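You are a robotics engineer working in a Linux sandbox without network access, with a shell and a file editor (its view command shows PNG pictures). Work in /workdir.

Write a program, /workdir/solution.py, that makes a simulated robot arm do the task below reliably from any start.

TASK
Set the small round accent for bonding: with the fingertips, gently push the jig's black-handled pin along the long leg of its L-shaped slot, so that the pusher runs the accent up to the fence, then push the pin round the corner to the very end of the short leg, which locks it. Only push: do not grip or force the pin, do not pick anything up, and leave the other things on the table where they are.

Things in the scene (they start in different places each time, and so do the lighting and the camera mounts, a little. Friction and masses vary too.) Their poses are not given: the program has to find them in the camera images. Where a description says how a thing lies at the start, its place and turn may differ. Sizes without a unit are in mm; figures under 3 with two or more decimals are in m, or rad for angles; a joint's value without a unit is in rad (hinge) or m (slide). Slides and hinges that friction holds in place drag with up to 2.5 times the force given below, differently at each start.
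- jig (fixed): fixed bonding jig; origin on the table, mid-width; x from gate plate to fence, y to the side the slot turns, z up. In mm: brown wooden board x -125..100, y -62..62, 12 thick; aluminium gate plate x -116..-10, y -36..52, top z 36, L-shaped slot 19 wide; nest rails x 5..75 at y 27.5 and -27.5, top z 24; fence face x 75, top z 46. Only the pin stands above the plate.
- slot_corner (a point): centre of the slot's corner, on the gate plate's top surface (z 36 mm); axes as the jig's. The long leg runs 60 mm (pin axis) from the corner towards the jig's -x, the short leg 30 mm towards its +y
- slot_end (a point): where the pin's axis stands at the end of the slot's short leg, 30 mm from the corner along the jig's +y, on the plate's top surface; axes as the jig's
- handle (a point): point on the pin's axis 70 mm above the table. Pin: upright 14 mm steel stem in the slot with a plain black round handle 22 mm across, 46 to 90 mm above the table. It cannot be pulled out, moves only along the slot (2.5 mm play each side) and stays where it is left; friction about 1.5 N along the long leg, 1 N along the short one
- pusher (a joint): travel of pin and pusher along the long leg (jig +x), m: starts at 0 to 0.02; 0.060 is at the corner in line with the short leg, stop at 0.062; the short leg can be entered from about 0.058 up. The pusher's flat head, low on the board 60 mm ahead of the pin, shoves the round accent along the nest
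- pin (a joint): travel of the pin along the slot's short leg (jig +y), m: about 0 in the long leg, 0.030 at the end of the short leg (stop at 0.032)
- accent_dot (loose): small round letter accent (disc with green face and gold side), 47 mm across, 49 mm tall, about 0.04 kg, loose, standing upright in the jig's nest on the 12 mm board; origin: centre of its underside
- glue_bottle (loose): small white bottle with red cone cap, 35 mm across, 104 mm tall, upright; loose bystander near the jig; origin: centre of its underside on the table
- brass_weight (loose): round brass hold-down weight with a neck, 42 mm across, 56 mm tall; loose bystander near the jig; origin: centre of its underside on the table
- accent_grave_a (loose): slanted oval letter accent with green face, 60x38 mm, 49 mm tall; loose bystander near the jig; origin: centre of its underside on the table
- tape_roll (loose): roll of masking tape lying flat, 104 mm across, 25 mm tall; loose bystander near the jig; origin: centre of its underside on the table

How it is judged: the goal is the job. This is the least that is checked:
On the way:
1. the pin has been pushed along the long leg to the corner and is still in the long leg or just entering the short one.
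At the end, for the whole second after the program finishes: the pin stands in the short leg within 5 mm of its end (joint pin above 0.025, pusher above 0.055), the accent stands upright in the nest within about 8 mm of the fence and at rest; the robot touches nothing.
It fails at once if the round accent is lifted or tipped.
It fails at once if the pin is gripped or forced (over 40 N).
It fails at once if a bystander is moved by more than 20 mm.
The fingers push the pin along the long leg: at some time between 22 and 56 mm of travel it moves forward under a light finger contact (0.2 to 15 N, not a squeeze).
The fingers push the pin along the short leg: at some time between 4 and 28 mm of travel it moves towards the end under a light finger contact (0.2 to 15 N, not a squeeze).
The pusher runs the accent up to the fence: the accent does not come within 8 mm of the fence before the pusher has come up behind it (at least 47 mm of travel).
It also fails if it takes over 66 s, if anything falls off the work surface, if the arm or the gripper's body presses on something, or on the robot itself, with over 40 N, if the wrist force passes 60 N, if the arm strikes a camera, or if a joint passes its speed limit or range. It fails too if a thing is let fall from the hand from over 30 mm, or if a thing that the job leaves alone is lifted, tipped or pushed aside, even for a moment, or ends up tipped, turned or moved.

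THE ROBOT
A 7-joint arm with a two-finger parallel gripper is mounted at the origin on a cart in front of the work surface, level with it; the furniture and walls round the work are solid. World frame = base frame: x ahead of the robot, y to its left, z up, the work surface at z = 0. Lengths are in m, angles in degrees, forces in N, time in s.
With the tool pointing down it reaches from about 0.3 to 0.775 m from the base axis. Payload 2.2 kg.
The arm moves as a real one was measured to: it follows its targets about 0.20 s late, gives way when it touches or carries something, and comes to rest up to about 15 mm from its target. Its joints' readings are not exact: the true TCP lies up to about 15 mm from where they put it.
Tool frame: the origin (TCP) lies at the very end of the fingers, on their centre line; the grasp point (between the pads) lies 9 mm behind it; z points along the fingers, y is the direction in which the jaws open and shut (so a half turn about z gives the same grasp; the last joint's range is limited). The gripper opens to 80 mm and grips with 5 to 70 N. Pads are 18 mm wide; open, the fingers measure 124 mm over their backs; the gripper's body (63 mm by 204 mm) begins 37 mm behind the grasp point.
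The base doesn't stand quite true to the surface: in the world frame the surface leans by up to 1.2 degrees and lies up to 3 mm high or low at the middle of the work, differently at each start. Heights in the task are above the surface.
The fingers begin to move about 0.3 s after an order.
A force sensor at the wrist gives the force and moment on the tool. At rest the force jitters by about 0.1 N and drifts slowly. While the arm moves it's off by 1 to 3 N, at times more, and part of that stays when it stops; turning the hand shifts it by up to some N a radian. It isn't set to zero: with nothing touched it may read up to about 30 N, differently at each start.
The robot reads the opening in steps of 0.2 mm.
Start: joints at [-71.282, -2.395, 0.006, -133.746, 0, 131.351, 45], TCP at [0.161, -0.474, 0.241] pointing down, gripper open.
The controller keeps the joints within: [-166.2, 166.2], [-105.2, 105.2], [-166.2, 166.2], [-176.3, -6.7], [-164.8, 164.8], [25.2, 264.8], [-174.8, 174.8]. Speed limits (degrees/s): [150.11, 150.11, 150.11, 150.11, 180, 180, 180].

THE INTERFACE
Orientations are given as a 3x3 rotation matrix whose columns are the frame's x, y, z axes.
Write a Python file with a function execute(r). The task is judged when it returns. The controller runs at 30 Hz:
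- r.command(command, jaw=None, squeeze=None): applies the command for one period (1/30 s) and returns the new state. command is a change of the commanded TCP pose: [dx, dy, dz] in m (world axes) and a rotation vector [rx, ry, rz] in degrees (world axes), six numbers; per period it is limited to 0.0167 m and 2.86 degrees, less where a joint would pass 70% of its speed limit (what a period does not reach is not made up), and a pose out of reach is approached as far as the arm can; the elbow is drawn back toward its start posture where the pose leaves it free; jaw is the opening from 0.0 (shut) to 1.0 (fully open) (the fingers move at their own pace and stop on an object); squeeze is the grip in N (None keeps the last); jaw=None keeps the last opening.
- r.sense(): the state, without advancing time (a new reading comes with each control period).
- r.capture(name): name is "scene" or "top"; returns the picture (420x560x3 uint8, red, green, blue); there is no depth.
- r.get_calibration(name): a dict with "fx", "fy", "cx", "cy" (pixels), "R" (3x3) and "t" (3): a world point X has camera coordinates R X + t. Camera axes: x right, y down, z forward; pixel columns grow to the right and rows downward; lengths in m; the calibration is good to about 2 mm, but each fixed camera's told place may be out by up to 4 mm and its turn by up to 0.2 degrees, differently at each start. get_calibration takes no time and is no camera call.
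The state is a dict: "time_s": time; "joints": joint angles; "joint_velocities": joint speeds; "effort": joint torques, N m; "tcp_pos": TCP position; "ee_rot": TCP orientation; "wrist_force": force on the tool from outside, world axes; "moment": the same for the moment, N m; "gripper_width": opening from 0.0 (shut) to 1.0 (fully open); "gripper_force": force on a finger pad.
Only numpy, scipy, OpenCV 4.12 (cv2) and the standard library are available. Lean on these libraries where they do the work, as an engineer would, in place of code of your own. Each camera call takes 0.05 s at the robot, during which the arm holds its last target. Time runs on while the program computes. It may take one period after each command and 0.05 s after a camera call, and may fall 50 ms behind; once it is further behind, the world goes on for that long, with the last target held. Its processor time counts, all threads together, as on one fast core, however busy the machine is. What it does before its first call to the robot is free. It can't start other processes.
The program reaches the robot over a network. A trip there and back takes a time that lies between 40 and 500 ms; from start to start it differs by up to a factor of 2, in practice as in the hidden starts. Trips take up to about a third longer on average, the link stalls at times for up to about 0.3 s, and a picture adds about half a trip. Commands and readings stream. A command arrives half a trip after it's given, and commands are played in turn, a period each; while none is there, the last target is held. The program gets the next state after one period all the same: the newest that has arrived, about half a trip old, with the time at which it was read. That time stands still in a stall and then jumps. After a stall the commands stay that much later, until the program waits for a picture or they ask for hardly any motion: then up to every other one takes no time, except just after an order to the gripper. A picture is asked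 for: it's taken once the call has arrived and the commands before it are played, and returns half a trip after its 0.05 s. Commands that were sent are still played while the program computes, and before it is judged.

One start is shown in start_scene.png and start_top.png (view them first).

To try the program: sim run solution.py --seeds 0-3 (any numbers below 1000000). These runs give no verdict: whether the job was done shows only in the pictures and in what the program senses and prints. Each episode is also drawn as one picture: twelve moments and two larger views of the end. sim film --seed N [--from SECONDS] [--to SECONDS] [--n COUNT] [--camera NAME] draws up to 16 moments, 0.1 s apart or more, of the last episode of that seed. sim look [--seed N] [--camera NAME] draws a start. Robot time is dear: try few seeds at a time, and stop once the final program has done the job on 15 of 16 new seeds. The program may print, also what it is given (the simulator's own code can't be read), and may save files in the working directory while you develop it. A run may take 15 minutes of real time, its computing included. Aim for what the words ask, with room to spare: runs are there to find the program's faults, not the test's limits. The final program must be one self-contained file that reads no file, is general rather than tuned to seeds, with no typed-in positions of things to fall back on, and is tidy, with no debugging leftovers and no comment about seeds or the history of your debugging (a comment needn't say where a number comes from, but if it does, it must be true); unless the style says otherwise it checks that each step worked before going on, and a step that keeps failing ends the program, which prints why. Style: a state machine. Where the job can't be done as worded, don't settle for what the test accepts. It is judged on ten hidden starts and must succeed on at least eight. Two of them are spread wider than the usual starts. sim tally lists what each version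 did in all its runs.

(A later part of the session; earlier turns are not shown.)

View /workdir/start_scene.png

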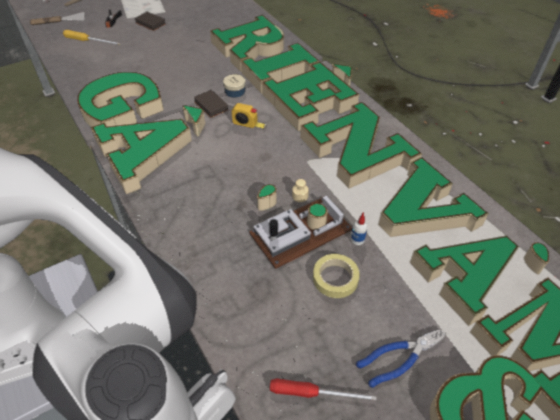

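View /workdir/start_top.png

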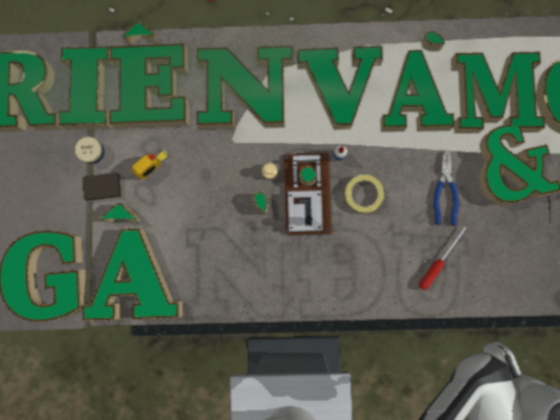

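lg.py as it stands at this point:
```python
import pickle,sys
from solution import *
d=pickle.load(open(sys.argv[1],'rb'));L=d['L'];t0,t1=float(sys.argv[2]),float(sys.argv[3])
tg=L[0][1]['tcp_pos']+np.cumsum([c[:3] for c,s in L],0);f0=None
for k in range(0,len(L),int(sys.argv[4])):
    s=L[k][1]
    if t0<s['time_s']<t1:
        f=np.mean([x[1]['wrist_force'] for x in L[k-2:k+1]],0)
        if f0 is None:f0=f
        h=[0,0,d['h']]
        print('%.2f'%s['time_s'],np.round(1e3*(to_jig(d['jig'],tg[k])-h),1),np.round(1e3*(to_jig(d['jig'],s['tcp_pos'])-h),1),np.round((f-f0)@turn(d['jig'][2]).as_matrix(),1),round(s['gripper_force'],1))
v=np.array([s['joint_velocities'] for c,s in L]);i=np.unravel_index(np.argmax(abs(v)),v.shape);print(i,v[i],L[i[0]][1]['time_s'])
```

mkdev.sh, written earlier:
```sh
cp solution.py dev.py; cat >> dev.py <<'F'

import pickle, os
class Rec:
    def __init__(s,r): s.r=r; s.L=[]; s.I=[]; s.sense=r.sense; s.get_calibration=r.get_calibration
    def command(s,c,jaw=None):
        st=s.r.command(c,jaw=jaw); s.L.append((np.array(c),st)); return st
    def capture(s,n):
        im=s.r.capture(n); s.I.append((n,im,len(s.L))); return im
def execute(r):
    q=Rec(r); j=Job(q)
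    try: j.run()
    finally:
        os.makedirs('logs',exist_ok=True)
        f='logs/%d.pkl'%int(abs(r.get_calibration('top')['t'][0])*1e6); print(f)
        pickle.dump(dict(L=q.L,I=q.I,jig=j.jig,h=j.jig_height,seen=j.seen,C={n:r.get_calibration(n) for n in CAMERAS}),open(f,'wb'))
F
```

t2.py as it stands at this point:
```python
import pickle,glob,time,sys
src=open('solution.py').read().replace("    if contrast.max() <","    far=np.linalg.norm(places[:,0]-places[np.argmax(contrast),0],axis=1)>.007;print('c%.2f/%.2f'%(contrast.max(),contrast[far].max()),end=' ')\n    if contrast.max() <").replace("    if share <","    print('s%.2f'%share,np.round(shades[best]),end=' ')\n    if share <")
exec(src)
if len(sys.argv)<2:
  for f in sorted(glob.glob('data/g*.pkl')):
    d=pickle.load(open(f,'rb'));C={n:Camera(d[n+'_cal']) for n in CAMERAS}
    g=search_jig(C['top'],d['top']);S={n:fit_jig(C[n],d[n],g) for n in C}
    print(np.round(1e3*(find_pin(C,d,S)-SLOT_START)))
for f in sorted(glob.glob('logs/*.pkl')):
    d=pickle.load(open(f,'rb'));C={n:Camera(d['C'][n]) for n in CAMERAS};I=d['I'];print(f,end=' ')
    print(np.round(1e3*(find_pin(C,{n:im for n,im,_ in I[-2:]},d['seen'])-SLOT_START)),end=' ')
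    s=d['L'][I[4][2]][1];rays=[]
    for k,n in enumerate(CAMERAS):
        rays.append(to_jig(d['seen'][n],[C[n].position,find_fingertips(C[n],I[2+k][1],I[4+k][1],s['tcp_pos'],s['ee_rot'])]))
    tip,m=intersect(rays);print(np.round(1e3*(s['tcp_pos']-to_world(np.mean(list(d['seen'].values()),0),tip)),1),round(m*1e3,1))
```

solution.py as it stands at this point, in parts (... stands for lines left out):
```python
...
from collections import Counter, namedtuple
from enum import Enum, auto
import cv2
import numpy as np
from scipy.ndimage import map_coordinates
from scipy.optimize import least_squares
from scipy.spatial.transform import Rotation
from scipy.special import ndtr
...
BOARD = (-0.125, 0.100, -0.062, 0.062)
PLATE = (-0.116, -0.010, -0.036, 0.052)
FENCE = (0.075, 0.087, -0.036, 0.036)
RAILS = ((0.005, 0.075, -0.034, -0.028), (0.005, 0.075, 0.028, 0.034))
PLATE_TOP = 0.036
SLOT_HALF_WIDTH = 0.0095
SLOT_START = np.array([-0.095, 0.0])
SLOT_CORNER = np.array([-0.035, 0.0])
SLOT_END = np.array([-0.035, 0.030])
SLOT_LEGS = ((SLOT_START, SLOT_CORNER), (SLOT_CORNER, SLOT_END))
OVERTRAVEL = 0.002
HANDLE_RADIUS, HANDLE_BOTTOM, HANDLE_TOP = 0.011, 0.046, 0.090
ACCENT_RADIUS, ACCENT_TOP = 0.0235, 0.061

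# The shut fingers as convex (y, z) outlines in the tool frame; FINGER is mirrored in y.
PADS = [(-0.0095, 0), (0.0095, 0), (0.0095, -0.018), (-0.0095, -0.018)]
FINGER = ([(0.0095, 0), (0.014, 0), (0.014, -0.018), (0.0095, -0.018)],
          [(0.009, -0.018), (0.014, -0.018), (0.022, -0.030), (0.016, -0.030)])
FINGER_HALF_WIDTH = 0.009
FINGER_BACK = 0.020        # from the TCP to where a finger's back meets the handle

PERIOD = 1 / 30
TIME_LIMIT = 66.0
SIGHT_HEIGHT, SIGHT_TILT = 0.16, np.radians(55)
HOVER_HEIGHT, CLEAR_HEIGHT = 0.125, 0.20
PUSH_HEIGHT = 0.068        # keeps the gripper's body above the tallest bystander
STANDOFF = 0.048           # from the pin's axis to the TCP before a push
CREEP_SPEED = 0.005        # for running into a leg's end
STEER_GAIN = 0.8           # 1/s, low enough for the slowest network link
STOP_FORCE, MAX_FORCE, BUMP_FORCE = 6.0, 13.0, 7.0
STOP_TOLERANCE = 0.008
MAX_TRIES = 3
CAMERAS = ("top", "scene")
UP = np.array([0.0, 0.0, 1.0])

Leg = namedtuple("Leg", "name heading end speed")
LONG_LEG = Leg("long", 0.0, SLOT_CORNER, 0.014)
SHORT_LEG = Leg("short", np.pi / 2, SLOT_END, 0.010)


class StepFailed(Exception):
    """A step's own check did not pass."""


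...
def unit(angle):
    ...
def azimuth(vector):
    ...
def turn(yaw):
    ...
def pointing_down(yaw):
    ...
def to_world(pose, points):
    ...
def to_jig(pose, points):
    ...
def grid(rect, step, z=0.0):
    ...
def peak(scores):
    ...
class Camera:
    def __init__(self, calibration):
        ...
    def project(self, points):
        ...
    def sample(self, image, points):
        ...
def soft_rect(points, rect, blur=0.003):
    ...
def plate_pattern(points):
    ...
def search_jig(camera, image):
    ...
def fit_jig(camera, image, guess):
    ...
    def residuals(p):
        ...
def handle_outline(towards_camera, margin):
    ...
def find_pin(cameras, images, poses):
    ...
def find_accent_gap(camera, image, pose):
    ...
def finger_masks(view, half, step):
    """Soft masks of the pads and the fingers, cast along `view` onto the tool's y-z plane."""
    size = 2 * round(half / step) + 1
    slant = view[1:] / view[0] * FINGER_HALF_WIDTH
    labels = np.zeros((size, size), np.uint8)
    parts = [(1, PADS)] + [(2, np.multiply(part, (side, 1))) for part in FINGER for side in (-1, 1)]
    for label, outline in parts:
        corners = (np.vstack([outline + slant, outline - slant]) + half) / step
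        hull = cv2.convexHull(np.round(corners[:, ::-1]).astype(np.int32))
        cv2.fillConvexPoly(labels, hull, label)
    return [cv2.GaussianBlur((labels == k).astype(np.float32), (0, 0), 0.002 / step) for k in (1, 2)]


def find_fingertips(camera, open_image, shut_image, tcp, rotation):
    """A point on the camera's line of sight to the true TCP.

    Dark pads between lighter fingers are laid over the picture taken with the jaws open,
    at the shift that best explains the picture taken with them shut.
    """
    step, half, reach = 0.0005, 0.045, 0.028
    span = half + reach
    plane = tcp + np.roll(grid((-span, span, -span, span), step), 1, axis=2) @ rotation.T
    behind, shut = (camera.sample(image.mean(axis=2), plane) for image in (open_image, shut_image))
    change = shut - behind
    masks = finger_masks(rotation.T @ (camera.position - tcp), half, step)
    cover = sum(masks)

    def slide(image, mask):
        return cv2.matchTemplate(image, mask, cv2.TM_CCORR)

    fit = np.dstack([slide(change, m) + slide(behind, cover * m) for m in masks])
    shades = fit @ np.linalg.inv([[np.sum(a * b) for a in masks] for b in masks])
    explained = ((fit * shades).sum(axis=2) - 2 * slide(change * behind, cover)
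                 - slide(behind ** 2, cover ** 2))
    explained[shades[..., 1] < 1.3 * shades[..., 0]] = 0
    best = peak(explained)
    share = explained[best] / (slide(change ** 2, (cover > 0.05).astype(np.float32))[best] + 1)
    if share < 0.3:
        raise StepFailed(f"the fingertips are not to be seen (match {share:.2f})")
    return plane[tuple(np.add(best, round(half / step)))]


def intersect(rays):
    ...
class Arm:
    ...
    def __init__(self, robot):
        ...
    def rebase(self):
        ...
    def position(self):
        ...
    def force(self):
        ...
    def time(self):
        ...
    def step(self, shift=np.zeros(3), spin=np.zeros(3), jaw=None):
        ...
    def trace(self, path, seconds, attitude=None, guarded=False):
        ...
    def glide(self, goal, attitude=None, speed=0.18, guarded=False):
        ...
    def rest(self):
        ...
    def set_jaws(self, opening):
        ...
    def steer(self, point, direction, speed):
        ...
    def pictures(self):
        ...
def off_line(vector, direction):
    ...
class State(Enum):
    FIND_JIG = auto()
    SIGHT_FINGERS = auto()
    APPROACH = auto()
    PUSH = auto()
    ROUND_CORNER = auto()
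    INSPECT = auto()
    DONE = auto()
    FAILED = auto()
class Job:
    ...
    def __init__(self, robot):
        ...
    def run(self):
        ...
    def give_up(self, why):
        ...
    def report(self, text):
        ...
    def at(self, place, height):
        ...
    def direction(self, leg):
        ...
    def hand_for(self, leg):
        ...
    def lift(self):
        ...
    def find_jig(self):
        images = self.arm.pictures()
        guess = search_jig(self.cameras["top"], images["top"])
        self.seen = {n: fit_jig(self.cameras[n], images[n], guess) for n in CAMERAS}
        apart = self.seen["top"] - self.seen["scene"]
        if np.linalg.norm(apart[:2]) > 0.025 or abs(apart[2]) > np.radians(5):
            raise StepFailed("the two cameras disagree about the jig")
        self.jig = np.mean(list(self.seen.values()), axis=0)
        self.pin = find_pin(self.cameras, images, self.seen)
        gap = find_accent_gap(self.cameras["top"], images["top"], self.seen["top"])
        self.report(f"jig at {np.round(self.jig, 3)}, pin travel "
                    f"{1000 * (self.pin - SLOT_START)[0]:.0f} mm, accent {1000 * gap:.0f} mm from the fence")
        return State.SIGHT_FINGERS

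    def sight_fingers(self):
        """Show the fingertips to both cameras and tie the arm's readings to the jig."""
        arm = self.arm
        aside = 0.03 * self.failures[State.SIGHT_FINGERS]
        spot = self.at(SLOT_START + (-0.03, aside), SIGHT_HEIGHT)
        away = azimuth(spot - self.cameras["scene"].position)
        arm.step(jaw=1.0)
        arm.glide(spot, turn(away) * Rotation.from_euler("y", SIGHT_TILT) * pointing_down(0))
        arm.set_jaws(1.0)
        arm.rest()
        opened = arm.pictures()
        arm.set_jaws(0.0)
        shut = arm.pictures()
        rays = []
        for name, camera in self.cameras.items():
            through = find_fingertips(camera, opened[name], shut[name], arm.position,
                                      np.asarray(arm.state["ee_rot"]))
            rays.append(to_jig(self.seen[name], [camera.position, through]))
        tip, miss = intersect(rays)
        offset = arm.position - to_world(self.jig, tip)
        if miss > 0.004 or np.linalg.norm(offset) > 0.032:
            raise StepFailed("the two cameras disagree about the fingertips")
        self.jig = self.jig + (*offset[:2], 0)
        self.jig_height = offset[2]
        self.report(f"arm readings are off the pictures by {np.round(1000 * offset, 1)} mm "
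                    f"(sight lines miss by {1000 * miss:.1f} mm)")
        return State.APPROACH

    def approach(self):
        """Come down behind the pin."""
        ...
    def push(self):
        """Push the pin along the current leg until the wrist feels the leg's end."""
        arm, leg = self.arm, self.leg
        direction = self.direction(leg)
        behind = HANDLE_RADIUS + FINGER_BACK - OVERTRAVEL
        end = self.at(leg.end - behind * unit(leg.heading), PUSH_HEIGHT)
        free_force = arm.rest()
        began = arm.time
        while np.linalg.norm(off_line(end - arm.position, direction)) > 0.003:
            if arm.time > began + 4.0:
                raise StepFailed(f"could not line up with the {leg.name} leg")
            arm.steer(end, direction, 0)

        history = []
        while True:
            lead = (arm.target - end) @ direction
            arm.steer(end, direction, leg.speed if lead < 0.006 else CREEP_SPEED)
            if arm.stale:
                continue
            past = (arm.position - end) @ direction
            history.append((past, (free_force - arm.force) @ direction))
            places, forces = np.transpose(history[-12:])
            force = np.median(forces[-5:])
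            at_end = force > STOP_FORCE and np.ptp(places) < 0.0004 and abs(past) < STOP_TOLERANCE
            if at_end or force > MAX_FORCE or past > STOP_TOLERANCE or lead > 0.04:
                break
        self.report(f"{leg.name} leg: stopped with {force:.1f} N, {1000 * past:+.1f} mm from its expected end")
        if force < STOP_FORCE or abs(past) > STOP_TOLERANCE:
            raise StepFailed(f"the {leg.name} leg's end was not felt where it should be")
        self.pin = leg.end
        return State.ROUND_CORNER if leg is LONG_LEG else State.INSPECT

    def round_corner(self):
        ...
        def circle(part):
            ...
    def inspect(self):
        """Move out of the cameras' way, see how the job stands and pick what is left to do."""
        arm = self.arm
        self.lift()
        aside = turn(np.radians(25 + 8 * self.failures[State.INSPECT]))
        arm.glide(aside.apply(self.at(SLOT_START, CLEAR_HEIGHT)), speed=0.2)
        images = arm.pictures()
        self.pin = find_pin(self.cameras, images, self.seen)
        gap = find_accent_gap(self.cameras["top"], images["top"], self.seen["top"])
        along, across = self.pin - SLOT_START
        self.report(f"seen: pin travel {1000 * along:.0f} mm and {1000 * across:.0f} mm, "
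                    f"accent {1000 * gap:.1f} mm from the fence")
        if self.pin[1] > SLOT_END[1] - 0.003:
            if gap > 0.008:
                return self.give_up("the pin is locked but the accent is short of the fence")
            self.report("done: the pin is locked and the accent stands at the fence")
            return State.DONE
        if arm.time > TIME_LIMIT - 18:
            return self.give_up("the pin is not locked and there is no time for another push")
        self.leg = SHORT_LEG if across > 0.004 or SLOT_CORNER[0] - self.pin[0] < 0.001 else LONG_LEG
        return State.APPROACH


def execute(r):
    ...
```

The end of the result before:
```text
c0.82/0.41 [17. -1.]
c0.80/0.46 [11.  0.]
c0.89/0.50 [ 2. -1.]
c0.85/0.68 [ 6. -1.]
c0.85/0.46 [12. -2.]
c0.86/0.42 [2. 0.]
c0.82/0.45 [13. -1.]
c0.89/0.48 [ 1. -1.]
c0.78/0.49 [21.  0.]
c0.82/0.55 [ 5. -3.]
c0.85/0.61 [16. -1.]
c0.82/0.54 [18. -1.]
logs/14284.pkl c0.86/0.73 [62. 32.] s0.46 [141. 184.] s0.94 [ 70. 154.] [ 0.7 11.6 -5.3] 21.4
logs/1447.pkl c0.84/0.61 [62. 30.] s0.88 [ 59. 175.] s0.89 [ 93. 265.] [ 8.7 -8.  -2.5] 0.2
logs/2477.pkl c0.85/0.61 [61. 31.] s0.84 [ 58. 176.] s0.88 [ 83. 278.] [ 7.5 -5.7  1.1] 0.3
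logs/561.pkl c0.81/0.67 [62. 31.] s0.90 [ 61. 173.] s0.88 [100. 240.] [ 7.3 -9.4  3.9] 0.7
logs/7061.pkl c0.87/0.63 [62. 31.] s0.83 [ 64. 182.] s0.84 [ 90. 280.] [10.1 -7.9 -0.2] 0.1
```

```bash
cd /workdir; python3 - <<'E'
s=open('solution.py').read()
a=s.index('    explained[shades');b=s.index('    return plane[')
s=s[:a]+'''    share = explained / (slide(change ** 2, (cover > 0.05).astype(np.float32)) + 1)
    share[(explained < 0) | (shades[..., 1] < 1.7 * shades[..., 0])] = 0
    best = peak(explained * share)
    if share[best] < 0.5:
        raise StepFailed(f"the fingertips are not to be seen (match {share[best]:.2f})")
'''+s[b:]
open('solution.py','w').write(s)
E
sed -i 's/"    if share <"/"    if share[best] <"/; s/%share,/%share[best],/; s/\\n    if share </\\n    if share[best] </' t2.py; python3 t2.py x
```

```text
logs/14284.pkl c0.86/0.73 [62. 32.] s0.89 [ 49. 117.] s0.94 [ 70. 154.] [17.3 -2.8  4. ] 0.5
logs/1447.pkl c0.84/0.61 [62. 30.] s0.88 [ 60. 174.] s0.91 [ 91. 265.] [ 8.6 -8.5 -0.5] 0.4
logs/2477.pkl c0.85/0.61 [61. 31.] s0.84 [ 58. 176.] s0.91 [ 83. 277.] [ 7.4 -5.8  3.1] 0.2
logs/561.pkl c0.81/0.67 [62. 31.] s0.91 [ 61. 173.] s0.89 [ 97. 240.] [ 7.3 -9.9  5.7] 0.3
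logs/7061.pkl c0.87/0.63 [62. 31.] s0.83 [ 64. 182.] s0.89 [ 88. 278.] [10.2 -7.8  2.8] 0.1
```

```bash
cd /workdir; python3 - <<'E'
s=open('solution.py').read()
a=s.index('    share = explained');b=s.index('    return plane[')
s=s[:a]+'''    changed = slide(change ** 2, (cover > 0.05).astype(np.float32))
    plausible = (explained > 0.5 * changed) & (shades[..., 1] > 1.7 * shades[..., 0])
    if not plausible.any():
        raise StepFailed("the fingertips are not to be seen")
    best = peak(explained * plausible)
'''+s[b:]
open('solution.py','w').write(s)
t=open('t2.py').read().split('\n')
t[1]=t[1].split('.replace("    if share')[0]+'''.replace("    return plane[","    print('s%.2f'%(explained/changed)[best],np.round(shades[best]),end=' ')\\n    return plane[")'''
open('t2.py','w').write('\n'.join(t))
E
python3 t2.py x; sh mkdev.sh; sim run dev.py --seeds 20-23
```

```text
logs/14284.pkl c0.86/0.73 [62. 32.] s0.89 [ 49. 117.] s0.94 [ 70. 154.] [17.3 -2.8  4. ] 0.5
logs/1447.pkl c0.84/0.61 [62. 30.] s0.88 [ 59. 175.] s0.89 [ 93. 265.] [ 8.7 -8.  -2.5] 0.2
logs/2477.pkl c0.85/0.61 [61. 31.] s0.84 [ 58. 176.] s0.88 [ 83. 278.] [ 7.5 -5.7  1.1] 0.3
logs/561.pkl c0.81/0.67 [62. 31.] s0.90 [ 61. 173.] s0.88 [100. 240.] [ 7.3 -9.4  3.9] 0.7
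logs/7061.pkl c0.87/0.63 [62. 31.] s0.83 [ 64. 182.] s0.84 [ 90. 280.] [10.1 -7.9 -0.2] 0.1
seed 20: ran (44.86 s, 0.24 s of it while the program computed)
  peaks (forces smoothed over 0.04 s; joint_speed as a share of its limit): {'wrist_N': 16.42, 'joint_speed': 0.33}
  printed:
      0.6 s  jig at [0.542 0.098 0.044], pin travel 7 mm, accent 36 mm from the fence
      9.3 s  arm readings are off the pictures by [ 12.7   1.3 -10.1] mm (sight lines miss by 1.3 mm)
     22.8 s  long leg: stopped with 13.1 N, -9.8 mm from its expected end
     22.8 s  PUSH failed: the long leg's end was not felt where it should be
     27.2 s  seen: pin travel 60 mm and 4 mm, accent 2.8 mm from the fence
     39.4 s  short leg: stopped with 6.2 N, -3.1 mm from its expected end
     43.4 s  seen: pin travel 61 mm and 32 mm, accent 2.8 mm from the fence
     43.4 s  done: the pin is locked and the accent stands at the fence
    logs/20050.pkl
seed 21: ran (41.1 s, 0.17 s of it while the program computed)
  peaks (forces smoothed over 0.04 s; joint_speed as a share of its limit): {'wrist_N': 7.45, 'joint_speed': 0.31}
  printed:
      0.7 s  jig at [ 0.658  0.027 -0.503], pin travel 12 mm, accent 14 mm from the fence
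      9.1 s  arm readings are off the pictures by [  7.6 -12.   -0.3] mm (sight lines miss by 0.8 mm)
     21.9 s  long leg: stopped with 6.0 N, -4.9 mm from its expected end
     35.2 s  short leg: stopped with 6.0 N, -2.2 mm from its expected end
     39.6 s  seen: pin travel 62 mm and 32 mm, accent 1.4 mm from the fence
     39.6 s  done: the pin is locked and the accent stands at the fence
    logs/34753.pkl
seed 22: ran (41.85 s, 0.19 s of it while the program computed)
  peaks (forces smoothed over 0.04 s; joint_speed as a share of its limit): {'wrist_N': 7.7, 'joint_speed': 0.39}
  printed:
      0.6 s  jig at [0.601 0.002 0.183], pin travel 9 mm, accent 20 mm from the fence
      9.2 s  arm readings are off the pictures by [12.2 -4.6 -1.1] mm (sight lines miss by 1.0 mm)
     23.0 s  long leg: stopped with 6.1 N, -2.2 mm from its expected end
     36.3 s  short leg: stopped with 6.1 N, +0.3 mm from its expected end
     40.2 s  seen: pin travel 60 mm and 30 mm, accent 1.7 mm from the fence
     40.2 s  done: the pin is locked and the accent stands at the fence
    logs/16299.pkl
seed 23: ran (39.86 s, 0.17 s of it while the program computed)
  peaks (forces smoothed over 0.04 s; joint_speed as a share of its limit): {'wrist_N': 7.31, 'joint_speed': 0.32}
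  printed:
      0.5 s  jig at [ 0.563  0.078 -0.461], pin travel 13 mm, accent 22 mm from the fence
      8.4 s  arm readings are off the pictures by [10.7 -4.2  1.3] mm (sight lines miss by 0.1 mm)
     20.9 s  long leg: stopped with 6.0 N, -4.4 mm from its expected end
     34.2 s  short leg: stopped with 6.0 N, -1.8 mm from its expected end
     38.4 s  seen: pin travel 62 mm and 31 mm, accent 1.8 mm from the fence
     38.4 s  done: the pin is locked and the accent stands at the fence
    logs/47244.pkl
seed 20 drawn, picture: /workdir/pics/film_22_20.png
seed 21 drawn, picture: /workdir/pics/film_22_21.png
seed 22 drawn, picture: /workdir/pics/film_22_22.png
seed 23 drawn, picture: /workdir/pics/film_22_23.png
4 run
```

```bash
cd /workdir; cat > v4.py <<'E'
import pickle,sys
from solution import *
rows=[]
for f in sys.argv[1:]:
    d=pickle.load(open(f'logs/{f}.pkl','rb'));C={n:Camera(d['C'][n]) for n in CAMERAS};T=[];I=d['I'];s=d['L'][I[4][2]][1];R=s['ee_rot']
    print(f,np.round(1e3*(d['seen']['top']-d['seen']['scene']),1),np.round(1e3*(d['L'][I[2][2]][1]['tcp_pos']-s['tcp_pos']),1),np.round(s['joints']))
    for k,n in enumerate(CAMERAS):
        p=find_fingertips(C[n],I[2+k][1],I[4+k][1],s['tcp_pos'],R);print(np.round(1e3*R.T@(p-s['tcp_pos']),1))
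        plane=p+np.roll(grid((-.045,.045,-.045,.045),.0005),1,axis=2)@R.T
        m=finger_masks(R.T@(C[n].position-s['tcp_pos']),.045,.0005)
        for j in(2,4):
            c=cv2.resize(C[n].sample(I[j+k][1],plane).astype(np.uint8)[...,::-1].copy(),None,fx=2.5,fy=2.5)
            if j==4:
                for q,col in zip(m,((0,0,255),(0,255,0))):
                    cv2.drawContours(c,cv2.findContours((cv2.resize(q,None,fx=2.5,fy=2.5)>.5).astype(np.uint8),1,1)[0],-1,col,1)
            T.append(c)
    rows.append(np.hstack(T))
cv2.imwrite('pics/v4.png',np.vstack(rows))
E
python3 v4.py 20050 34753 16299 2477; python3 lg.py logs/20050.pkl 12.5 24 10
```

View /workdir/pics/v4.png

```text
20050 [ -2.9  -2.4 -23.1] [-0.8 -0.2  0.8] [  28.   19.    0. -124.  -36.   95.   21.]
[  0.  -12.5   5.5]
[  0.  -11.5  -4. ]
34753 [ 0.3 -2.4  5.9] [-1.3 -0.9 -1.9] [ 29.  38.  -8. -93. -31.  87.  11.]
[  0.  -10.5  -7.5]
[  0. -13.  -7.]
16299 [ 3.9 -0.2  4.4] [-1.3 -0.3 -1.2] [  18.   23.   -5. -118.  -40.   98.   15.]
[  0.  -12.    0.5]
[  0. -14.   0.]
2477 [1.2 0.1 1.9] [-0.6  0.1 -0.4] [  -1.   13.   -3. -134.  -54.  109.   13.]
[ 0. -9. -3.]
[ 0.  -9.5 -1. ]
12.69 [-137.9    1.8   81.5] [-137.8    0.2  109.5] [0. 0. 0.] 0.0
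13.03 [-138.3    2.    72.3] [-139.4    0.5   89. ] [0.1 0.3 0.2] 0.0
13.34 [-138.3    2.    72.2] [-140.7    0.6   75.6] [-0.1  0.3 -0.4] 0.0
13.69 [-138.3    2.    72.1] [-140.8    0.6   73.6] [-0.1  0.6  0.3] 0.0
14.03 [-138.3    1.8   70.6] [-140.8    0.6   73.6] [-0.1  0.6  0.2] 0.0
14.33 [-138.3    1.6   69.1] [-140.7    0.6   73.3] [-0.1  0.7  0.1] 0.0
14.68 [-138.3    1.5   67.8] [-140.9    0.4   71.7] [0.  0.4 0.2] 0.0
15.03 [-136.     1.4   67. ] [-141.1    0.3   70.3] [ 0.1  0.4 -0. ] 0.0
15.36 [-131.3    1.4   66.5] [-141.2    0.    69.5] [0.1 0.4 0.3] 0.0
15.69 [-126.6    1.4   66.2] [-138.3   -0.3   69.4] [ 0.   0.2 -0. ] 0.0
16.02 [-122.     1.5   65.8] [-133.3   -0.2   68.9] [0.3 0.3 0. ] 0.0
16.36 [-117.3    1.5   65.7] [-128.4   -0.    68.3] [-0.6  0.1 -0. ] 0.9
16.69 [-112.6    1.5   65.7] [-127.3   -0.    68.1] [-2.8  0.1  1.5] 1.6
17.02 [-108.     1.6   65.6] [-1.227e+02 -1.000e-01  6.810e+01] [-2.6 -0.3  1.6] 1.7
17.37 [-103.3    1.6   65.6] [-117.5   -0.2   68.1] [-3.  -0.6  1.9] 1.7
17.69 [-98.6   1.7  65.5] [-113.    -0.4   68.2] [-2.8 -0.2  2. ] 1.7
18.02 [-94.    1.8  65.5] [-108.2   -0.5   68.3] [-2.8 -0.5  2. ] 1.7
18.35 [-89.3   1.9  65.4] [-103.8   -0.6   68.4] [-2.8 -0.8  2. ] 1.8
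18.68 [-84.6   2.1  65.3] [-99.2  -0.8  68.5] [-3.  -0.6  2.3] 1.8
19.01 [-80.    2.3  65.1] [-94.5  -0.7  68.5] [-2.5 -0.7  2.1] 1.9
19.37 [-75.3   2.5  65. ] [-89.4  -0.4  68.6] [-2.8 -0.6  2.6] 1.9
19.69 [-70.6   2.6  64.8] [-84.8  -0.2  68.7] [-2.9 -0.7  2.2] 1.9
19.99 [-66.    2.6  64.6] [-80.5  -0.1  68.8] [-2.6 -0.8  2.7] 2.0
20.32 [-61.3   2.6  64.4] [-75.7   0.   68.8] [-3.1 -0.5  3. ] 2.0
20.69 [-58.7   2.6  64.2] [-73.9   0.6  69. ] [-5.9 -1.1  4.2] 3.7
21.03 [-57.1   2.4  63.9] [-73.9   0.8  69. ] [-7.5 -0.9  4.9] 4.6
21.35 [-55.4   2.2  63.6] [-73.9   0.8  69.1] [-8.6 -0.7  5.5] 5.1
21.68 [-53.7   1.9  63.3] [-73.9   0.8  69.1] [-9.6 -0.7  5.8] 5.7
21.99 [-52.1   1.7  63. ] [-73.9   0.8  69.2] [-10.6  -0.8   6.6] 6.3
22.32 [-50.4   1.5  62.7] [-73.8   0.7  69.2] [-11.7  -0.7   7. ] 6.8
22.69 [-48.7   1.3  62.4] [-73.8   0.7  69.3] [-12.8  -0.5   7.7] 7.5
23.01 [-51.4   1.3  63.1] [-73.8   0.7  69.3] [-13.7  -0.5   8.3] 8.1
23.36 [-65.1   1.4  66.4] [-73.9   0.9  69.3] [-13.6  -0.6   8.2] 8.0
23.58 [-82.1   1.6  70.5] [-74.1   1.3  69.2] [-11.2  -0.7   8.6] 7.1
(np.int64(256), np.int64(6)) -60.2439677779835 10.875
```

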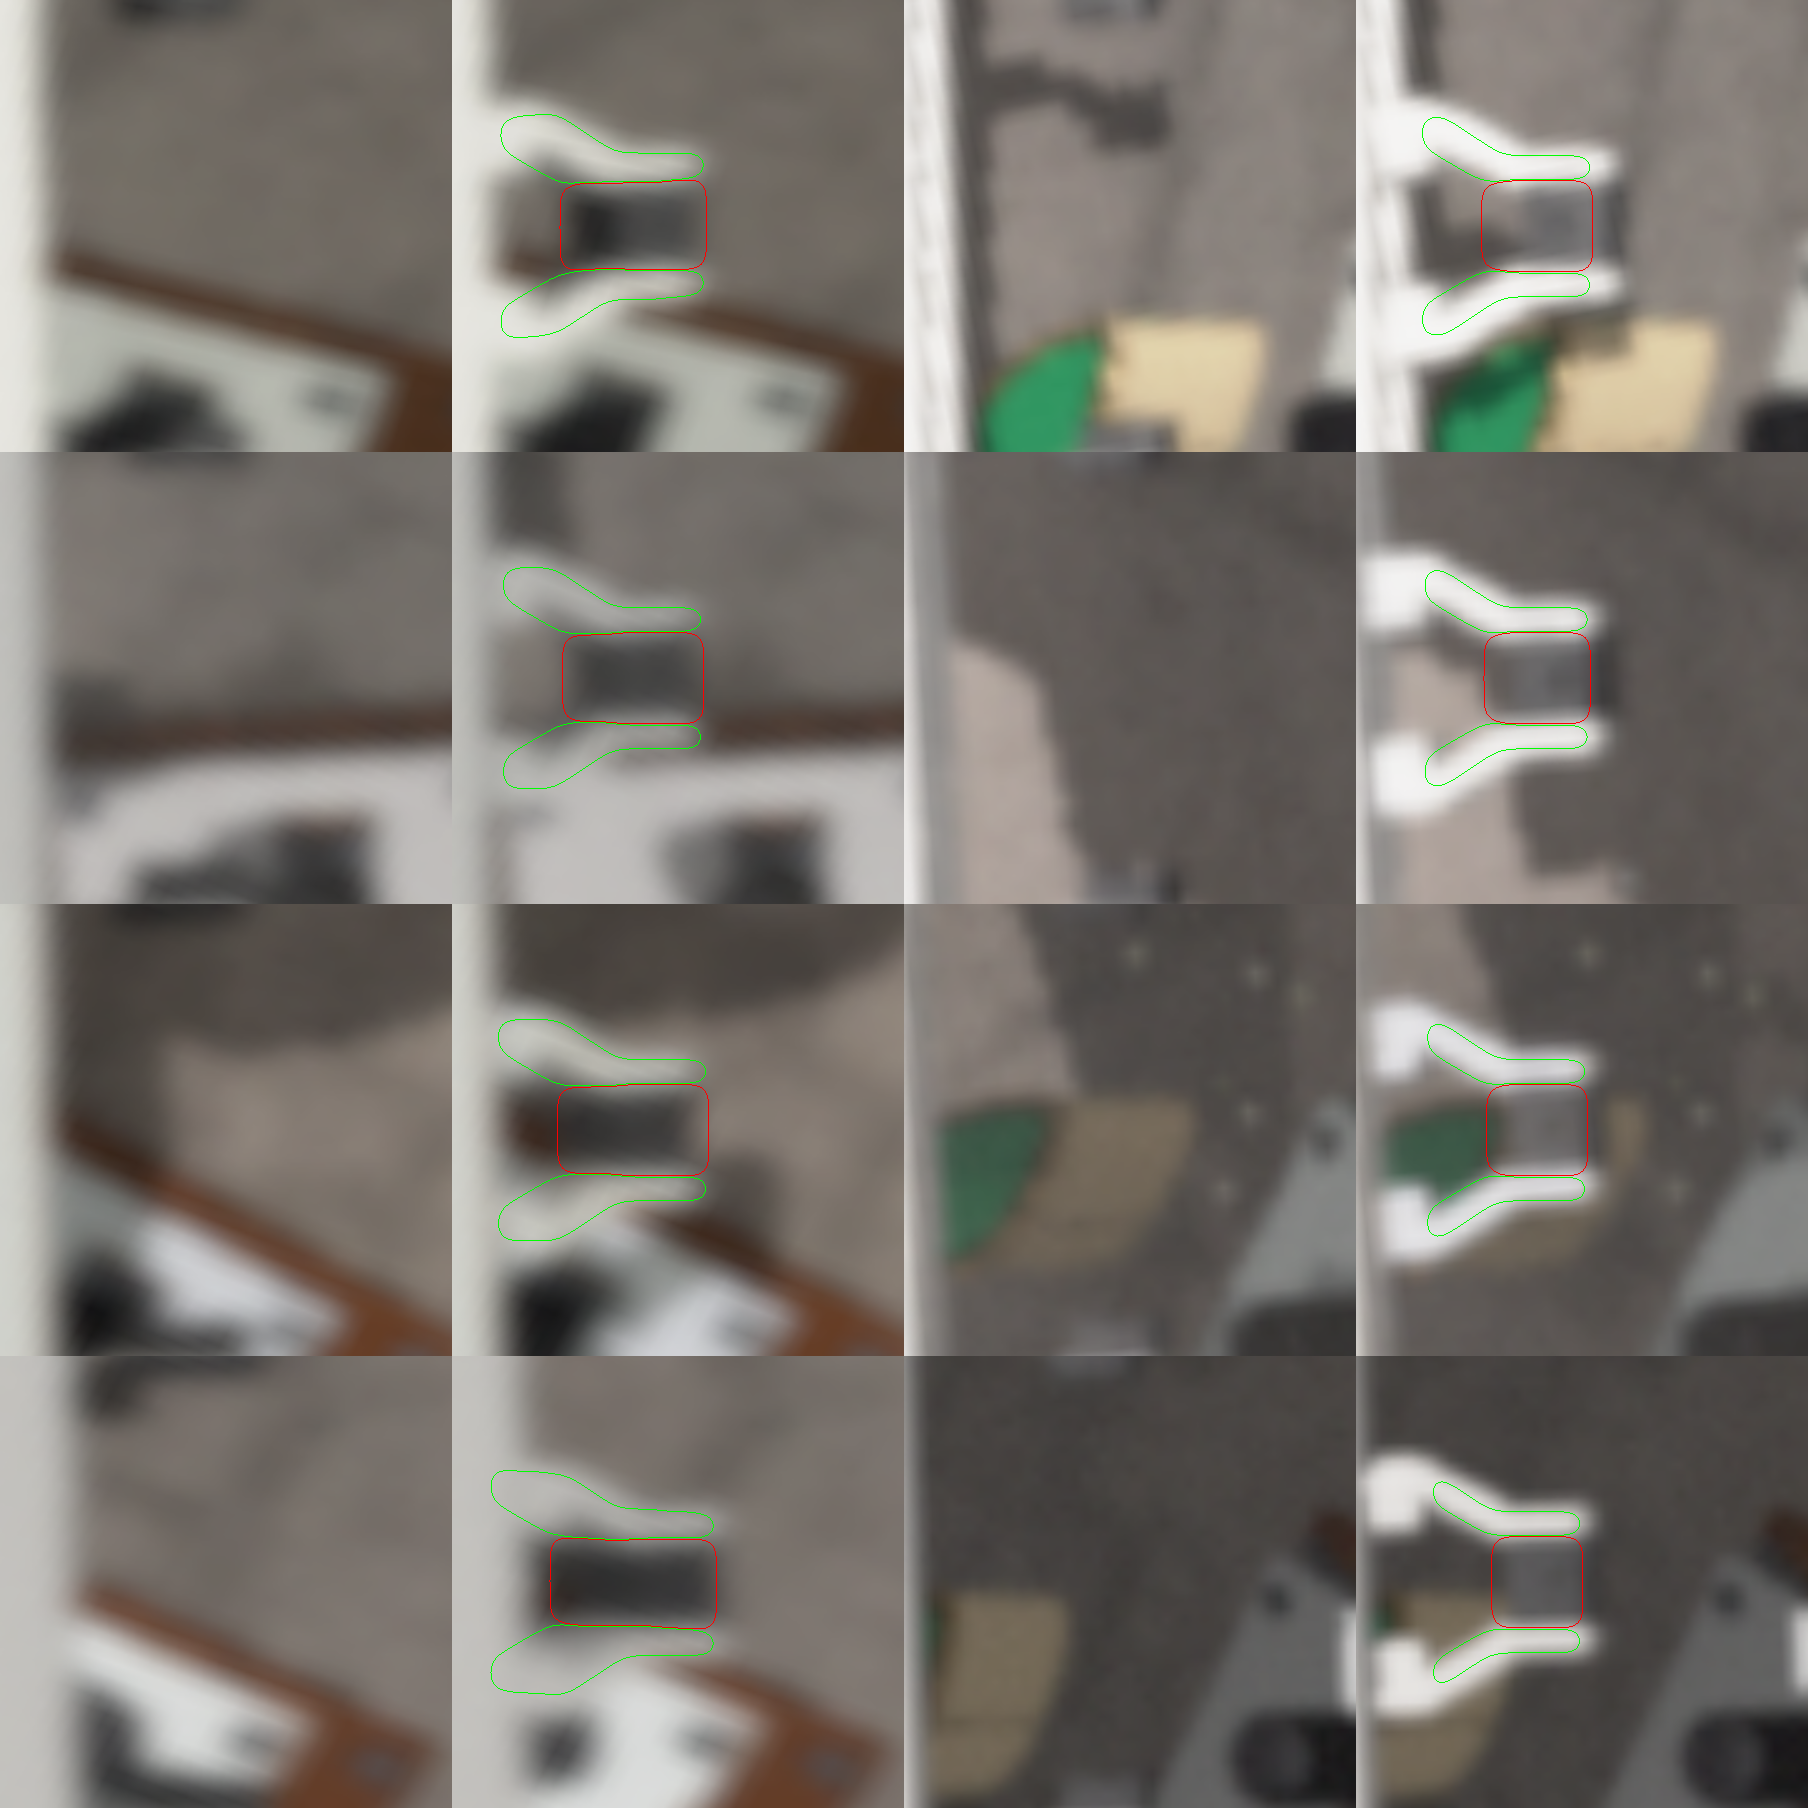

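```bash
cd /workdir; cat > t3.py <<'E'
import pickle,glob,sys
base=open('solution.py').read()
D=[pickle.load(open(f,'rb')) for f in sorted(glob.glob('logs/*.pkl'))]
def stops(d):
    from solution import to_jig,turn
    P=np.array([s['tcp_pos'] for c,s in d['L']]);Q=to_jig(d['jig'],P);low=Q[:,2]-d['h']<.074
    a=np.where(low&(abs(Q[:,1])<.006)&(Q[:,0]<-.052))[0];b=np.where(low&(abs(Q[:,0]+.035)<.008))[0]
    return P[a[np.argmax(Q[a,0])]],P[b[np.argmax(Q[b,1])]]
import numpy as np
def ev(name,src,**kw):
    g={};exec(src,g);g.update(kw);out=[]
    for d in D:
        C={n:g['Camera'](d['C'][n]) for n in g['CAMERAS']};I=d['I'];s=d['L'][I[4][2]][1]
        try: rays=[g['to_jig'](d['seen'][n],[C[n].position,g['find_fingertips'](C[n],I[2+k][1],I[4+k][1],s['tcp_pos'],s['ee_rot'])]) for k,n in enumerate(C)]
        except Exception as e: print(e);continue
        tip,m=g['intersect'](rays);J=np.mean(list(d['seen'].values()),0);off=s['tcp_pos']-g['to_world'](J,tip)
        a,b=[g['to_jig'](J,p-off) for p in stops(d)]
        out.append([*off,m,-.044-a[0],.021-b[1],a[2],b[2]])
    out=1e3*np.array(out);print(name,'mean',out.mean(0).round(1),'sd',out.std(0).round(1))
    if '-v' in sys.argv:print(out.round(1))
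np.set_printoptions(suppress=True,linewidth=200)
if __name__=='__main__':
    F=([(0.0095, 0), (0.014, 0), (0.014, -0.018), (0.0095, -0.018)],[(0.009, -0.018), (0.014, -0.018), (0.025, -0.035), (0.019, -0.035)],[(.012,-.034),(.025,-.034),(.025,-.044),(.012,-.044)])
    F2=([(0.0085, 0), (0.015, 0), (0.015, -0.017), (0.0085, -0.017)],[(0.008, -0.018), (0.015, -0.017), (0.026, -0.034), (0.017, -0.034)],[(.0115,-.033),(.026,-.033),(.026,-.044),(.0115,-.044)])
    b=base.replace('0.0005, 0.045, 0.028','0.0005, 0.056, 0.028')
    lin=b.replace('camera.sample(image.mean(axis=2), plane)','camera.sample((image.mean(axis=2)/255)**2.2, plane)').replace('> 1.7 *','> 3 *')
    ev('base',base);ev('full',b,FINGER=F);ev('thick',b,FINGER=F2);ev('thickshort',b,FINGER=F2[:2]);ev('lin',lin,FINGER=F);ev('linshort',lin)
E
python3 t3.py -v
```

```text
base mean [10.5 -5.9 -0.4  0.5 23.1 20.1 68.1 67.6] sd [3.1 3.7 4.  0.4 3.  2.6 0.7 0.4]
[[ 17.3  -2.8   4.    0.5  20.2  17.9  68.4  68.2]
 [  8.7  -8.   -2.5   0.2  23.7  21.6  67.3  66.9]
 [ 12.2  -4.6  -1.1   1.   22.2  19.6  67.7  67.2]
 [ 12.7   1.3 -10.1   1.3  29.8  23.   69.3  67.9]
 [  7.5  -5.7   1.1   0.3  19.   14.   69.1  67.9]
 [  7.6 -12.   -0.3   0.8  24.8  22.2  67.6  67.6]
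 [ 10.7  -4.2   1.3   0.1  24.3  21.7  68.3  67.8]
 [  7.3  -9.4   3.9   0.7  22.1  21.3  67.8  67.4]
 [ 10.1  -7.9  -0.2   0.1  21.8  19.4  67.3  67.3]]
full mean [10.9 -4.5  2.4  0.5 23.5 21.5 65.3 64.8] sd [3.1 3.5 2.6 0.4 3.  2.9 1.8 2. ]
[[17.7 -1.8  3.   0.4 20.  18.9 69.3 69.1]
 [ 8.9 -6.9  1.4  0.3 24.2 22.6 63.4 63. ]
 [13.  -2.7  1.8  1.  23.3 21.3 64.8 64.3]
 [13.1  3.1 -3.7  1.5 30.2 24.8 62.9 61.5]
 [ 7.5 -4.9  4.3  0.1 19.1 14.8 65.8 64.7]
 [ 8.3 -9.7  1.4  0.5 24.4 24.6 65.9 65.9]
 [10.9 -4.6  4.2  0.4 24.6 21.5 65.4 64.9]
 [ 8.3 -7.5  5.9  0.1 21.9 23.3 65.8 65.4]
 [10.4 -5.3  3.   0.1 23.4 21.4 64.1 64.1]]
thick mean [10.5 -5.6  2.6  0.5 23.  20.4 65.  64.5] sd [3.2 3.6 2.7 0.4 3.  2.7 1.9 2. ]
[[ 17.7  -2.4   3.5   0.2  20.4  18.4  68.8  68.6]
 [  8.1  -8.4   1.8   0.3  23.   21.4  63.   62.6]
 [ 12.2  -4.6   2.6   1.   22.2  19.6  63.9  63.5]
 [ 12.7   1.9  -3.8   1.5  29.8  23.6  63.   61.6]
 [  7.4  -5.3   3.3   0.   18.9  14.4  66.9  65.7]
 [  7.8 -10.9   1.3   0.5  24.5  23.3  66.   66. ]
 [ 10.8  -5.    4.7   0.4  24.6  21.   65.   64.4]
 [  7.6  -8.6   6.5   0.1  22.   22.   65.2  64.8]
 [ 10.1  -7.4   3.8   0.4  22.   19.9  63.3  63.2]]
thickshort mean [10.5 -5.9 -1.1  0.5 23.  20.1 68.7 68.2] sd [3.2 3.8 3.1 0.4 3.  2.7 1.6 1.6]
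[[ 17.7  -2.4   3.5   0.2  20.4  18.4  68.8  68.6]
 [  8.5  -8.3  -2.8   0.2  23.4  21.3  67.6  67.2]
 [ 12.   -5.   -1.4   1.   22.   19.2  68.   67.5]
 [ 12.6   1.7  -7.6   1.5  29.7  23.3  66.9  65.5]
 [  7.2  -5.9  -2.7   0.1  18.7  13.8  72.9  71.7]
 [  7.6 -12.   -1.1   0.7  24.8  22.3  68.4  68.4]
 [ 11.   -4.3   1.3   0.4  24.5  21.7  68.3  67.8]
 [  7.4  -8.8   1.9   0.5  21.9  21.8  69.8  69.4]
 [ 10.1  -7.9  -0.9   0.1  21.8  19.4  68.   68. ]]
the fingertips are not to be seen
lin mean [11.7 -2.5 -0.4  0.6 23.1 23.6 67.8 67.3] sd [3.2 4.7 3.8 0.4 3.4 5.9 4.9 5. ]
[[17.9 -2.   3.1  0.2 20.3 18.9 69.3 69.1]
 [ 8.4 -7.6  2.4  0.3 23.6 22.  62.5 62. ]
 [13.1 -1.8  0.9  0.8 23.6 22.1 65.7 65.3]
 [13.3  4.  -5.3  1.5 30.5 25.6 64.5 63.1]
 [ 8.1 -3.8  1.7  0.  19.8 15.9 68.5 67.3]
 [ 8.7 -8.8  0.5  0.5 24.3 25.6 66.8 66.8]
 [13.5  5.4 -8.   0.9 19.1 36.9 79.7 79.3]
 [10.8 -5.   1.8  0.4 23.8 21.5 65.3 65.3]]
linshort mean [10.4 -5.9 -0.9  0.5 23.  20.1 68.6 68.1] sd [3.  3.7 3.3 0.4 2.9 2.6 1.3 1.2]
[[ 17.   -3.3   4.4   0.5  20.3  17.4  67.9  67.7]
 [  8.1  -9.1  -1.8   0.1  22.8  20.7  66.7  66.2]
 [ 12.2  -4.6  -1.8   1.   22.2  19.6  68.4  68. ]
 [ 12.7   1.2  -8.7   1.3  29.8  22.9  67.9  66.5]
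 [  7.8  -5.2  -0.6   0.3  19.4  14.6  70.8  69.6]
 [  7.6 -12.   -1.1   0.7  24.8  22.3  68.4  68.4]
 [ 10.8  -4.1  -0.2   0.1  24.2  21.8  69.8  69.3]
 [  7.7  -8.4   1.5   0.6  21.9  22.2  70.2  69.8]
 [ 10.1  -7.9  -0.2   0.1  21.8  19.4  67.3  67.3]]
```

```bash
cd /workdir; python3 - <<'E'
s=open('solution.py').read()
a=s.index('FINGER = (');b=s.index('FINGER_HALF')
s=s[:a]+'''FINGER = ([(0.0085, 0), (0.015, 0), (0.015, -0.017), (0.0085, -0.017)],
          [(0.008, -0.018), (0.015, -0.017), (0.026, -0.034), (0.017, -0.034)],
          [(0.0115, -0.033), (0.026, -0.033), (0.026, -0.044), (0.0115, -0.044)])
'''+s[b:]
s=s.replace('0.0005, 0.045, 0.028','0.0005, 0.056, 0.028')
open('solution.py','w').write(s)
E
cp solution.py ex2.py; cat >> ex2.py <<'E'

def execute(r):
    j=Job(r);j.find_jig();j.sight_fingers();a=j.arm;H=j.hand_for(SHORT_LEG)
    rel=lambda:np.round(1e3*(to_jig(j.jig,a.position)-[0,0,j.jig_height]),1)
    def touch(p,d,v=.012):
        f0=a.rest()
        for _ in range(200):
            a.steer(p,d,v)
            if (f0-a.force)@d>3.5:break
        f=a.rest()-f0;print(rel(),np.round(turn(-j.jig[2]).apply(f),1))
    x=j.pin[0];d=j.direction(SHORT_LEG)
    a.glide(j.at((x-.04,-.045),.125),H)
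    a.glide(j.at((x,-.04),.078),speed=.05)
    touch(j.at((x,0),.078),d);a.glide(j.at((x,-.044),.066))
    touch(j.at((x,0),.066),d);a.glide(j.at((x,-.044),.066))
    a.trace(lambda u:j.at(j.pin+.048*unit(-np.pi/2-np.pi*u),.066),2.5)
    touch(j.at((x,0),.066),-d);a.glide(j.at((x,.046),.066));a.glide(j.at((-.19,.0),.09),speed=.1);a.glide(j.at((-.19,0),.015),speed=.05)
    touch(j.at((-.19,0),0),-UP,.008);a.glide(j.at((-.19,0),.1))
E
sim run ex2.py --seeds 20; sim run ex2.py --seeds 3
```

```text
seed 20: ran (37.4 s, 0.29 s of it while the program computed)
  peaks (forces smoothed over 0.04 s; joint_speed as a share of its limit): {'wrist_N': 5.87, 'joint_speed': 0.3}
  printed:
      0.6 s  jig at [0.542 0.098 0.044], pin travel 7 mm, accent 36 mm from the fence
      9.3 s  arm readings are off the pictures by [12.7  1.9 -3.8] mm (sight lines miss by 1.5 mm)
    [-88.9 -23.4  78.1] [-1.  -4.3  1.1]
    [-90.7 -28.4  66.3] [-0.8 -5.8  0.9]
    [-89.3  33.4  66. ] [-2.3  5.1  1.7]
    [-190.5   -0.     4.5] [-2.  -0.1  4.5]
seed 20 drawn, picture: /workdir/pics/film_23_20.png
1 run
seed 3: ran (39.69 s, 0.17 s of it while the program computed)
  peaks (forces smoothed over 0.04 s; joint_speed as a share of its limit): {'wrist_N': 6.12, 'joint_speed': 0.3}
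  printed:
      0.6 s  jig at [ 0.545 -0.16   0.102], pin travel 2 mm, accent 30 mm from the fence
      9.2 s  arm readings are off the pictures by [ 7.2 -5.6  3.8] mm (sight lines miss by 0.1 mm)
    [-90.3 -20.2  77.3] [-1.8 -4.4  3.6]
    [-90.3 -22.   64.9] [-1.3 -5.2  2.6]
    [-92.7  28.9  66.1] [0.1 4.9 0.8]
    [-1.899e+02 -1.000e-01 -7.400e+00] [-2.1  1.1  4.8]
seed 3 drawn, picture: /workdir/pics/film_24_3.png
1 run
```

```bash
cd /workdir; python3 - <<'E'
s=open('solution.py').read()
def rep(a,b,n=1):
    global s
    assert s.count(a)==n,a
    s=s.replace(a,b)
rep("PUSH_HEIGHT = 0.068        # keeps the gripper's body above the tallest bystander","PUSH_HEIGHT = 0.067        # fingertips mid-handle, the gripper's body well above it")
rep('STANDOFF = 0.048','STANDOFF = 0.052')
rep('STOP_TOLERANCE = 0.008','STOP_TOLERANCE = 0.012     # the finger\'s back tapers, so the felt end shifts with height')
rep('SIGHT_HEIGHT, SIGHT_TILT = 0.16, np.radians(55)','SIGHT_HEIGHT, SIGHT_TILT, SIGHT_REACH = 0.16, np.radians(55), 0.55')
rep('''        away = azimuth(spot''','''        spot[:2] *= min(1, SIGHT_REACH / np.linalg.norm(spot[:2]))
        away = azimuth(spot''')
rep('''"name heading end speed")
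LONG_LEG = Leg("long", 0.0, SLOT_CORNER, 0.014)
SHORT_LEG = Leg("short", np.pi / 2, SLOT_END, 0.010)''','''"name heading end speed time_to_finish")
LONG_LEG = Leg("long", 0.0, SLOT_CORNER, 0.014, 33.0)
SHORT_LEG = Leg("short", np.pi / 2, SLOT_END, 0.010, 19.0)''')
a=s.index('        if arm.time > TIME_LIMIT - 18');b=s.index('        return State.APPROACH\n\n\ndef exec')
s=s[:a]+'''        round_the_corner = across > 0.004 or self.pin[0] > SLOT_CORNER[0] - 0.001
        self.leg = SHORT_LEG if round_the_corner else LONG_LEG
        if arm.time + self.leg.time_to_finish > TIME_LIMIT:
            return self.give_up("the pin is not locked and there is no time for another push")
'''+s[b:]
s=s.replace('round_the_corner','past_long_leg')
rep('''        self.report(f"jig at {np.round(self.jig, 3)}, pin travel "
                    f"{1000 * (self.pin - SLOT_START)[0]:.0f} mm, accent {1000 * gap:.0f} mm from the fence")''','''        self.report(f"jig at {np.round(self.jig, 3)}, pin travel "
                    f"{1000 * (self.pin - SLOT_START)[0]:.0f} mm, "
                    f"accent {1000 * gap:.0f} mm from the fence")''')
rep('''        self.report(f"{leg.name} leg: stopped with {force:.1f} N, {1000 * past:+.1f} mm from its expected end")''','''        self.report(f"{leg.name} leg: stopped with {force:.1f} N, "
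                    f"{1000 * past:+.1f} mm from its expected end")''')
open('solution.py','w').write(s)
E
sim run solution.py --seeds 100-107
```

```text
seed 100: ran (40.98 s, 0.24 s of it while the program computed)
  peaks (forces smoothed over 0.04 s; joint_speed as a share of its limit): {'wrist_N': 7.06, 'joint_speed': 0.3}
  printed:
      0.5 s  jig at [ 0.612  0.006 -0.548], pin travel 20 mm, accent 26 mm from the fence
      8.5 s  arm readings are off the pictures by [10.3 -1.1  2.5] mm (sight lines miss by 0.1 mm)
     21.4 s  long leg: stopped with 6.0 N, -2.4 mm from its expected end
     35.3 s  short leg: stopped with 6.1 N, -1.9 mm from its expected end
     39.5 s  seen: pin travel 62 mm and 31 mm, accent 2.2 mm from the fence
     39.5 s  done: the pin is locked and the accent stands at the fence
seed 101: ran (43.81 s, 0.22 s of it while the program computed)
  peaks (forces smoothed over 0.04 s; joint_speed as a share of its limit): {'wrist_N': 8.36, 'joint_speed': 0.32}
  printed:
      0.8 s  jig at [0.632 0.087 0.112], pin travel 5 mm, accent 22 mm from the fence
      9.7 s  arm readings are off the pictures by [11.3 -4.2 -0.4] mm (sight lines miss by 0.2 mm)
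     23.6 s  long leg: stopped with 6.1 N, -3.1 mm from its expected end
     37.9 s  short leg: stopped with 6.0 N, -0.2 mm from its expected end
     42.2 s  seen: pin travel 60 mm and 31 mm, accent 2.6 mm from the fence
     42.2 s  done: the pin is locked and the accent stands at the fence
seed 102: ran (41.16 s, 0.2 s of it while the program computed)
  peaks (forces smoothed over 0.04 s; joint_speed as a share of its limit): {'wrist_N': 7.68, 'joint_speed': 0.33}
  printed:
      0.6 s  jig at [ 0.593  0.149 -0.237], pin travel 14 mm, accent 29 mm from the fence
      8.7 s  arm readings are off the pictures by [10.6 -4.1  2.3] mm (sight lines miss by 0.1 mm)
     21.7 s  long leg: stopped with 6.0 N, -3.7 mm from its expected end
     35.4 s  short leg: stopped with 6.1 N, -2.7 mm from its expected end
     39.7 s  seen: pin travel 62 mm and 31 mm, accent 1.2 mm from the fence
     39.7 s  done: the pin is locked and the accent stands at the fence
seed 103: ran (40.16 s, 0.2 s of it while the program computed)
  peaks (forces smoothed over 0.04 s; joint_speed as a share of its limit): {'wrist_N': 7.48, 'joint_speed': 0.42}
  printed:
      0.5 s  jig at [ 0.62  -0.101  0.439], pin travel 18 mm, accent 35 mm from the fence
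      8.7 s  arm readings are off the pictures by [10.7 -6.5 -0.5] mm (sight lines miss by 0.1 mm)
     22.1 s  long leg: stopped with 6.1 N, -3.5 mm from its expected end
     34.9 s  short leg: stopped with 6.3 N, +0.8 mm from its expected end
     38.7 s  seen: pin travel 60 mm and 30 mm, accent 2.7 mm from the fence
     38.7 s  done: the pin is locked and the accent stands at the fence
seed 104: ran (42.07 s, 0.27 s of it while the program computed)
  peaks (forces smoothed over 0.04 s; joint_speed as a share of its limit): {'wrist_N': 7.99, 'joint_speed': 0.33}
  printed:
      0.5 s  jig at [ 0.621  0.109 -0.454], pin travel 8 mm, accent 21 mm from the fence
      8.5 s  arm readings are off the pictures by [14.6 -0.8  1.5] mm (sight lines miss by 0.2 mm)
     22.4 s  long leg: stopped with 6.0 N, -2.7 mm from its expected end
     36.1 s  short leg: stopped with 6.2 N, -4.0 mm from its expected end
     40.5 s  seen: pin travel 62 mm and 31 mm, accent 1.6 mm from the fence
     40.5 s  done: the pin is locked and the accent stands at the fence
seed 105: ran (43.24 s, 0.28 s of it while the program computed)
  peaks (forces smoothed over 0.04 s; joint_speed as a share of its limit): {'wrist_N': 7.88, 'joint_speed': 0.31}
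  printed:
      0.8 s  jig at [0.591 0.115 0.01 ], pin travel 8 mm, accent 33 mm from the fence
      9.5 s  arm readings are off the pictures by [ 9.9 -9.8  3.5] mm (sight lines miss by 0.0 mm)
     23.6 s  long leg: stopped with 6.2 N, -4.7 mm from its expected end
     37.4 s  short leg: stopped with 6.0 N, -0.6 mm from its expected end
     41.7 s  seen: pin travel 61 mm and 30 mm, accent 1.5 mm from the fence
     41.7 s  done: the pin is locked and the accent stands at the fence
seed 106: ran (41.27 s, 0.26 s of it while the program computed)
  peaks (forces smoothed over 0.04 s; joint_speed as a share of its limit): {'wrist_N': 8.1, 'joint_speed': 0.33}
  printed:
      0.5 s  jig at [ 0.625 -0.018 -0.047], pin travel 19 mm, accent 27 mm from the fence
      8.6 s  arm readings are off the pictures by [10.5 -6.3  5.8] mm (sight lines miss by 0.3 mm)
     21.8 s  long leg: stopped with 6.2 N, -1.0 mm from its expected end
     35.9 s  short leg: stopped with 6.1 N, +1.9 mm from its expected end
     39.8 s  seen: pin travel 61 mm and 31 mm, accent 1.8 mm from the fence
     39.8 s  done: the pin is locked and the accent stands at the fence
seed 107: ran (42.18 s, 0.19 s of it while the program computed)
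  peaks (forces smoothed over 0.04 s; joint_speed as a share of its limit): {'wrist_N': 7.39, 'joint_speed': 0.48}
  printed:
      0.7 s  jig at [ 0.526 -0.048  0.282], pin travel 10 mm, accent 35 mm from the fence
      9.3 s  arm readings are off the pictures by [ 7.5 -2.1  4.5] mm (sight lines miss by 0.5 mm)
     23.1 s  long leg: stopped with 6.0 N, +0.3 mm from its expected end
     36.9 s  short leg: stopped with 6.4 N, +2.6 mm from its expected end
     40.7 s  seen: pin travel 62 mm and 31 mm, accent 1.2 mm from the fence
     40.7 s  done: the pin is locked and the accent stands at the fence
seed 100 drawn, picture: /workdir/pics/film_32_100.png
seed 101 drawn, picture: /workdir/pics/film_32_101.png
seed 102 drawn, picture: /workdir/pics/film_32_102.png
seed 103 drawn, picture: /workdir/pics/film_32_103.png
seed 104 drawn, picture: /workdir/pics/film_32_104.png
seed 105 drawn, picture: /workdir/pics/film_32_105.png
seed 106 drawn, picture: /workdir/pics/film_32_106.png
seed 107 drawn, picture: /workdir/pics/film_32_107.png
8 run
```

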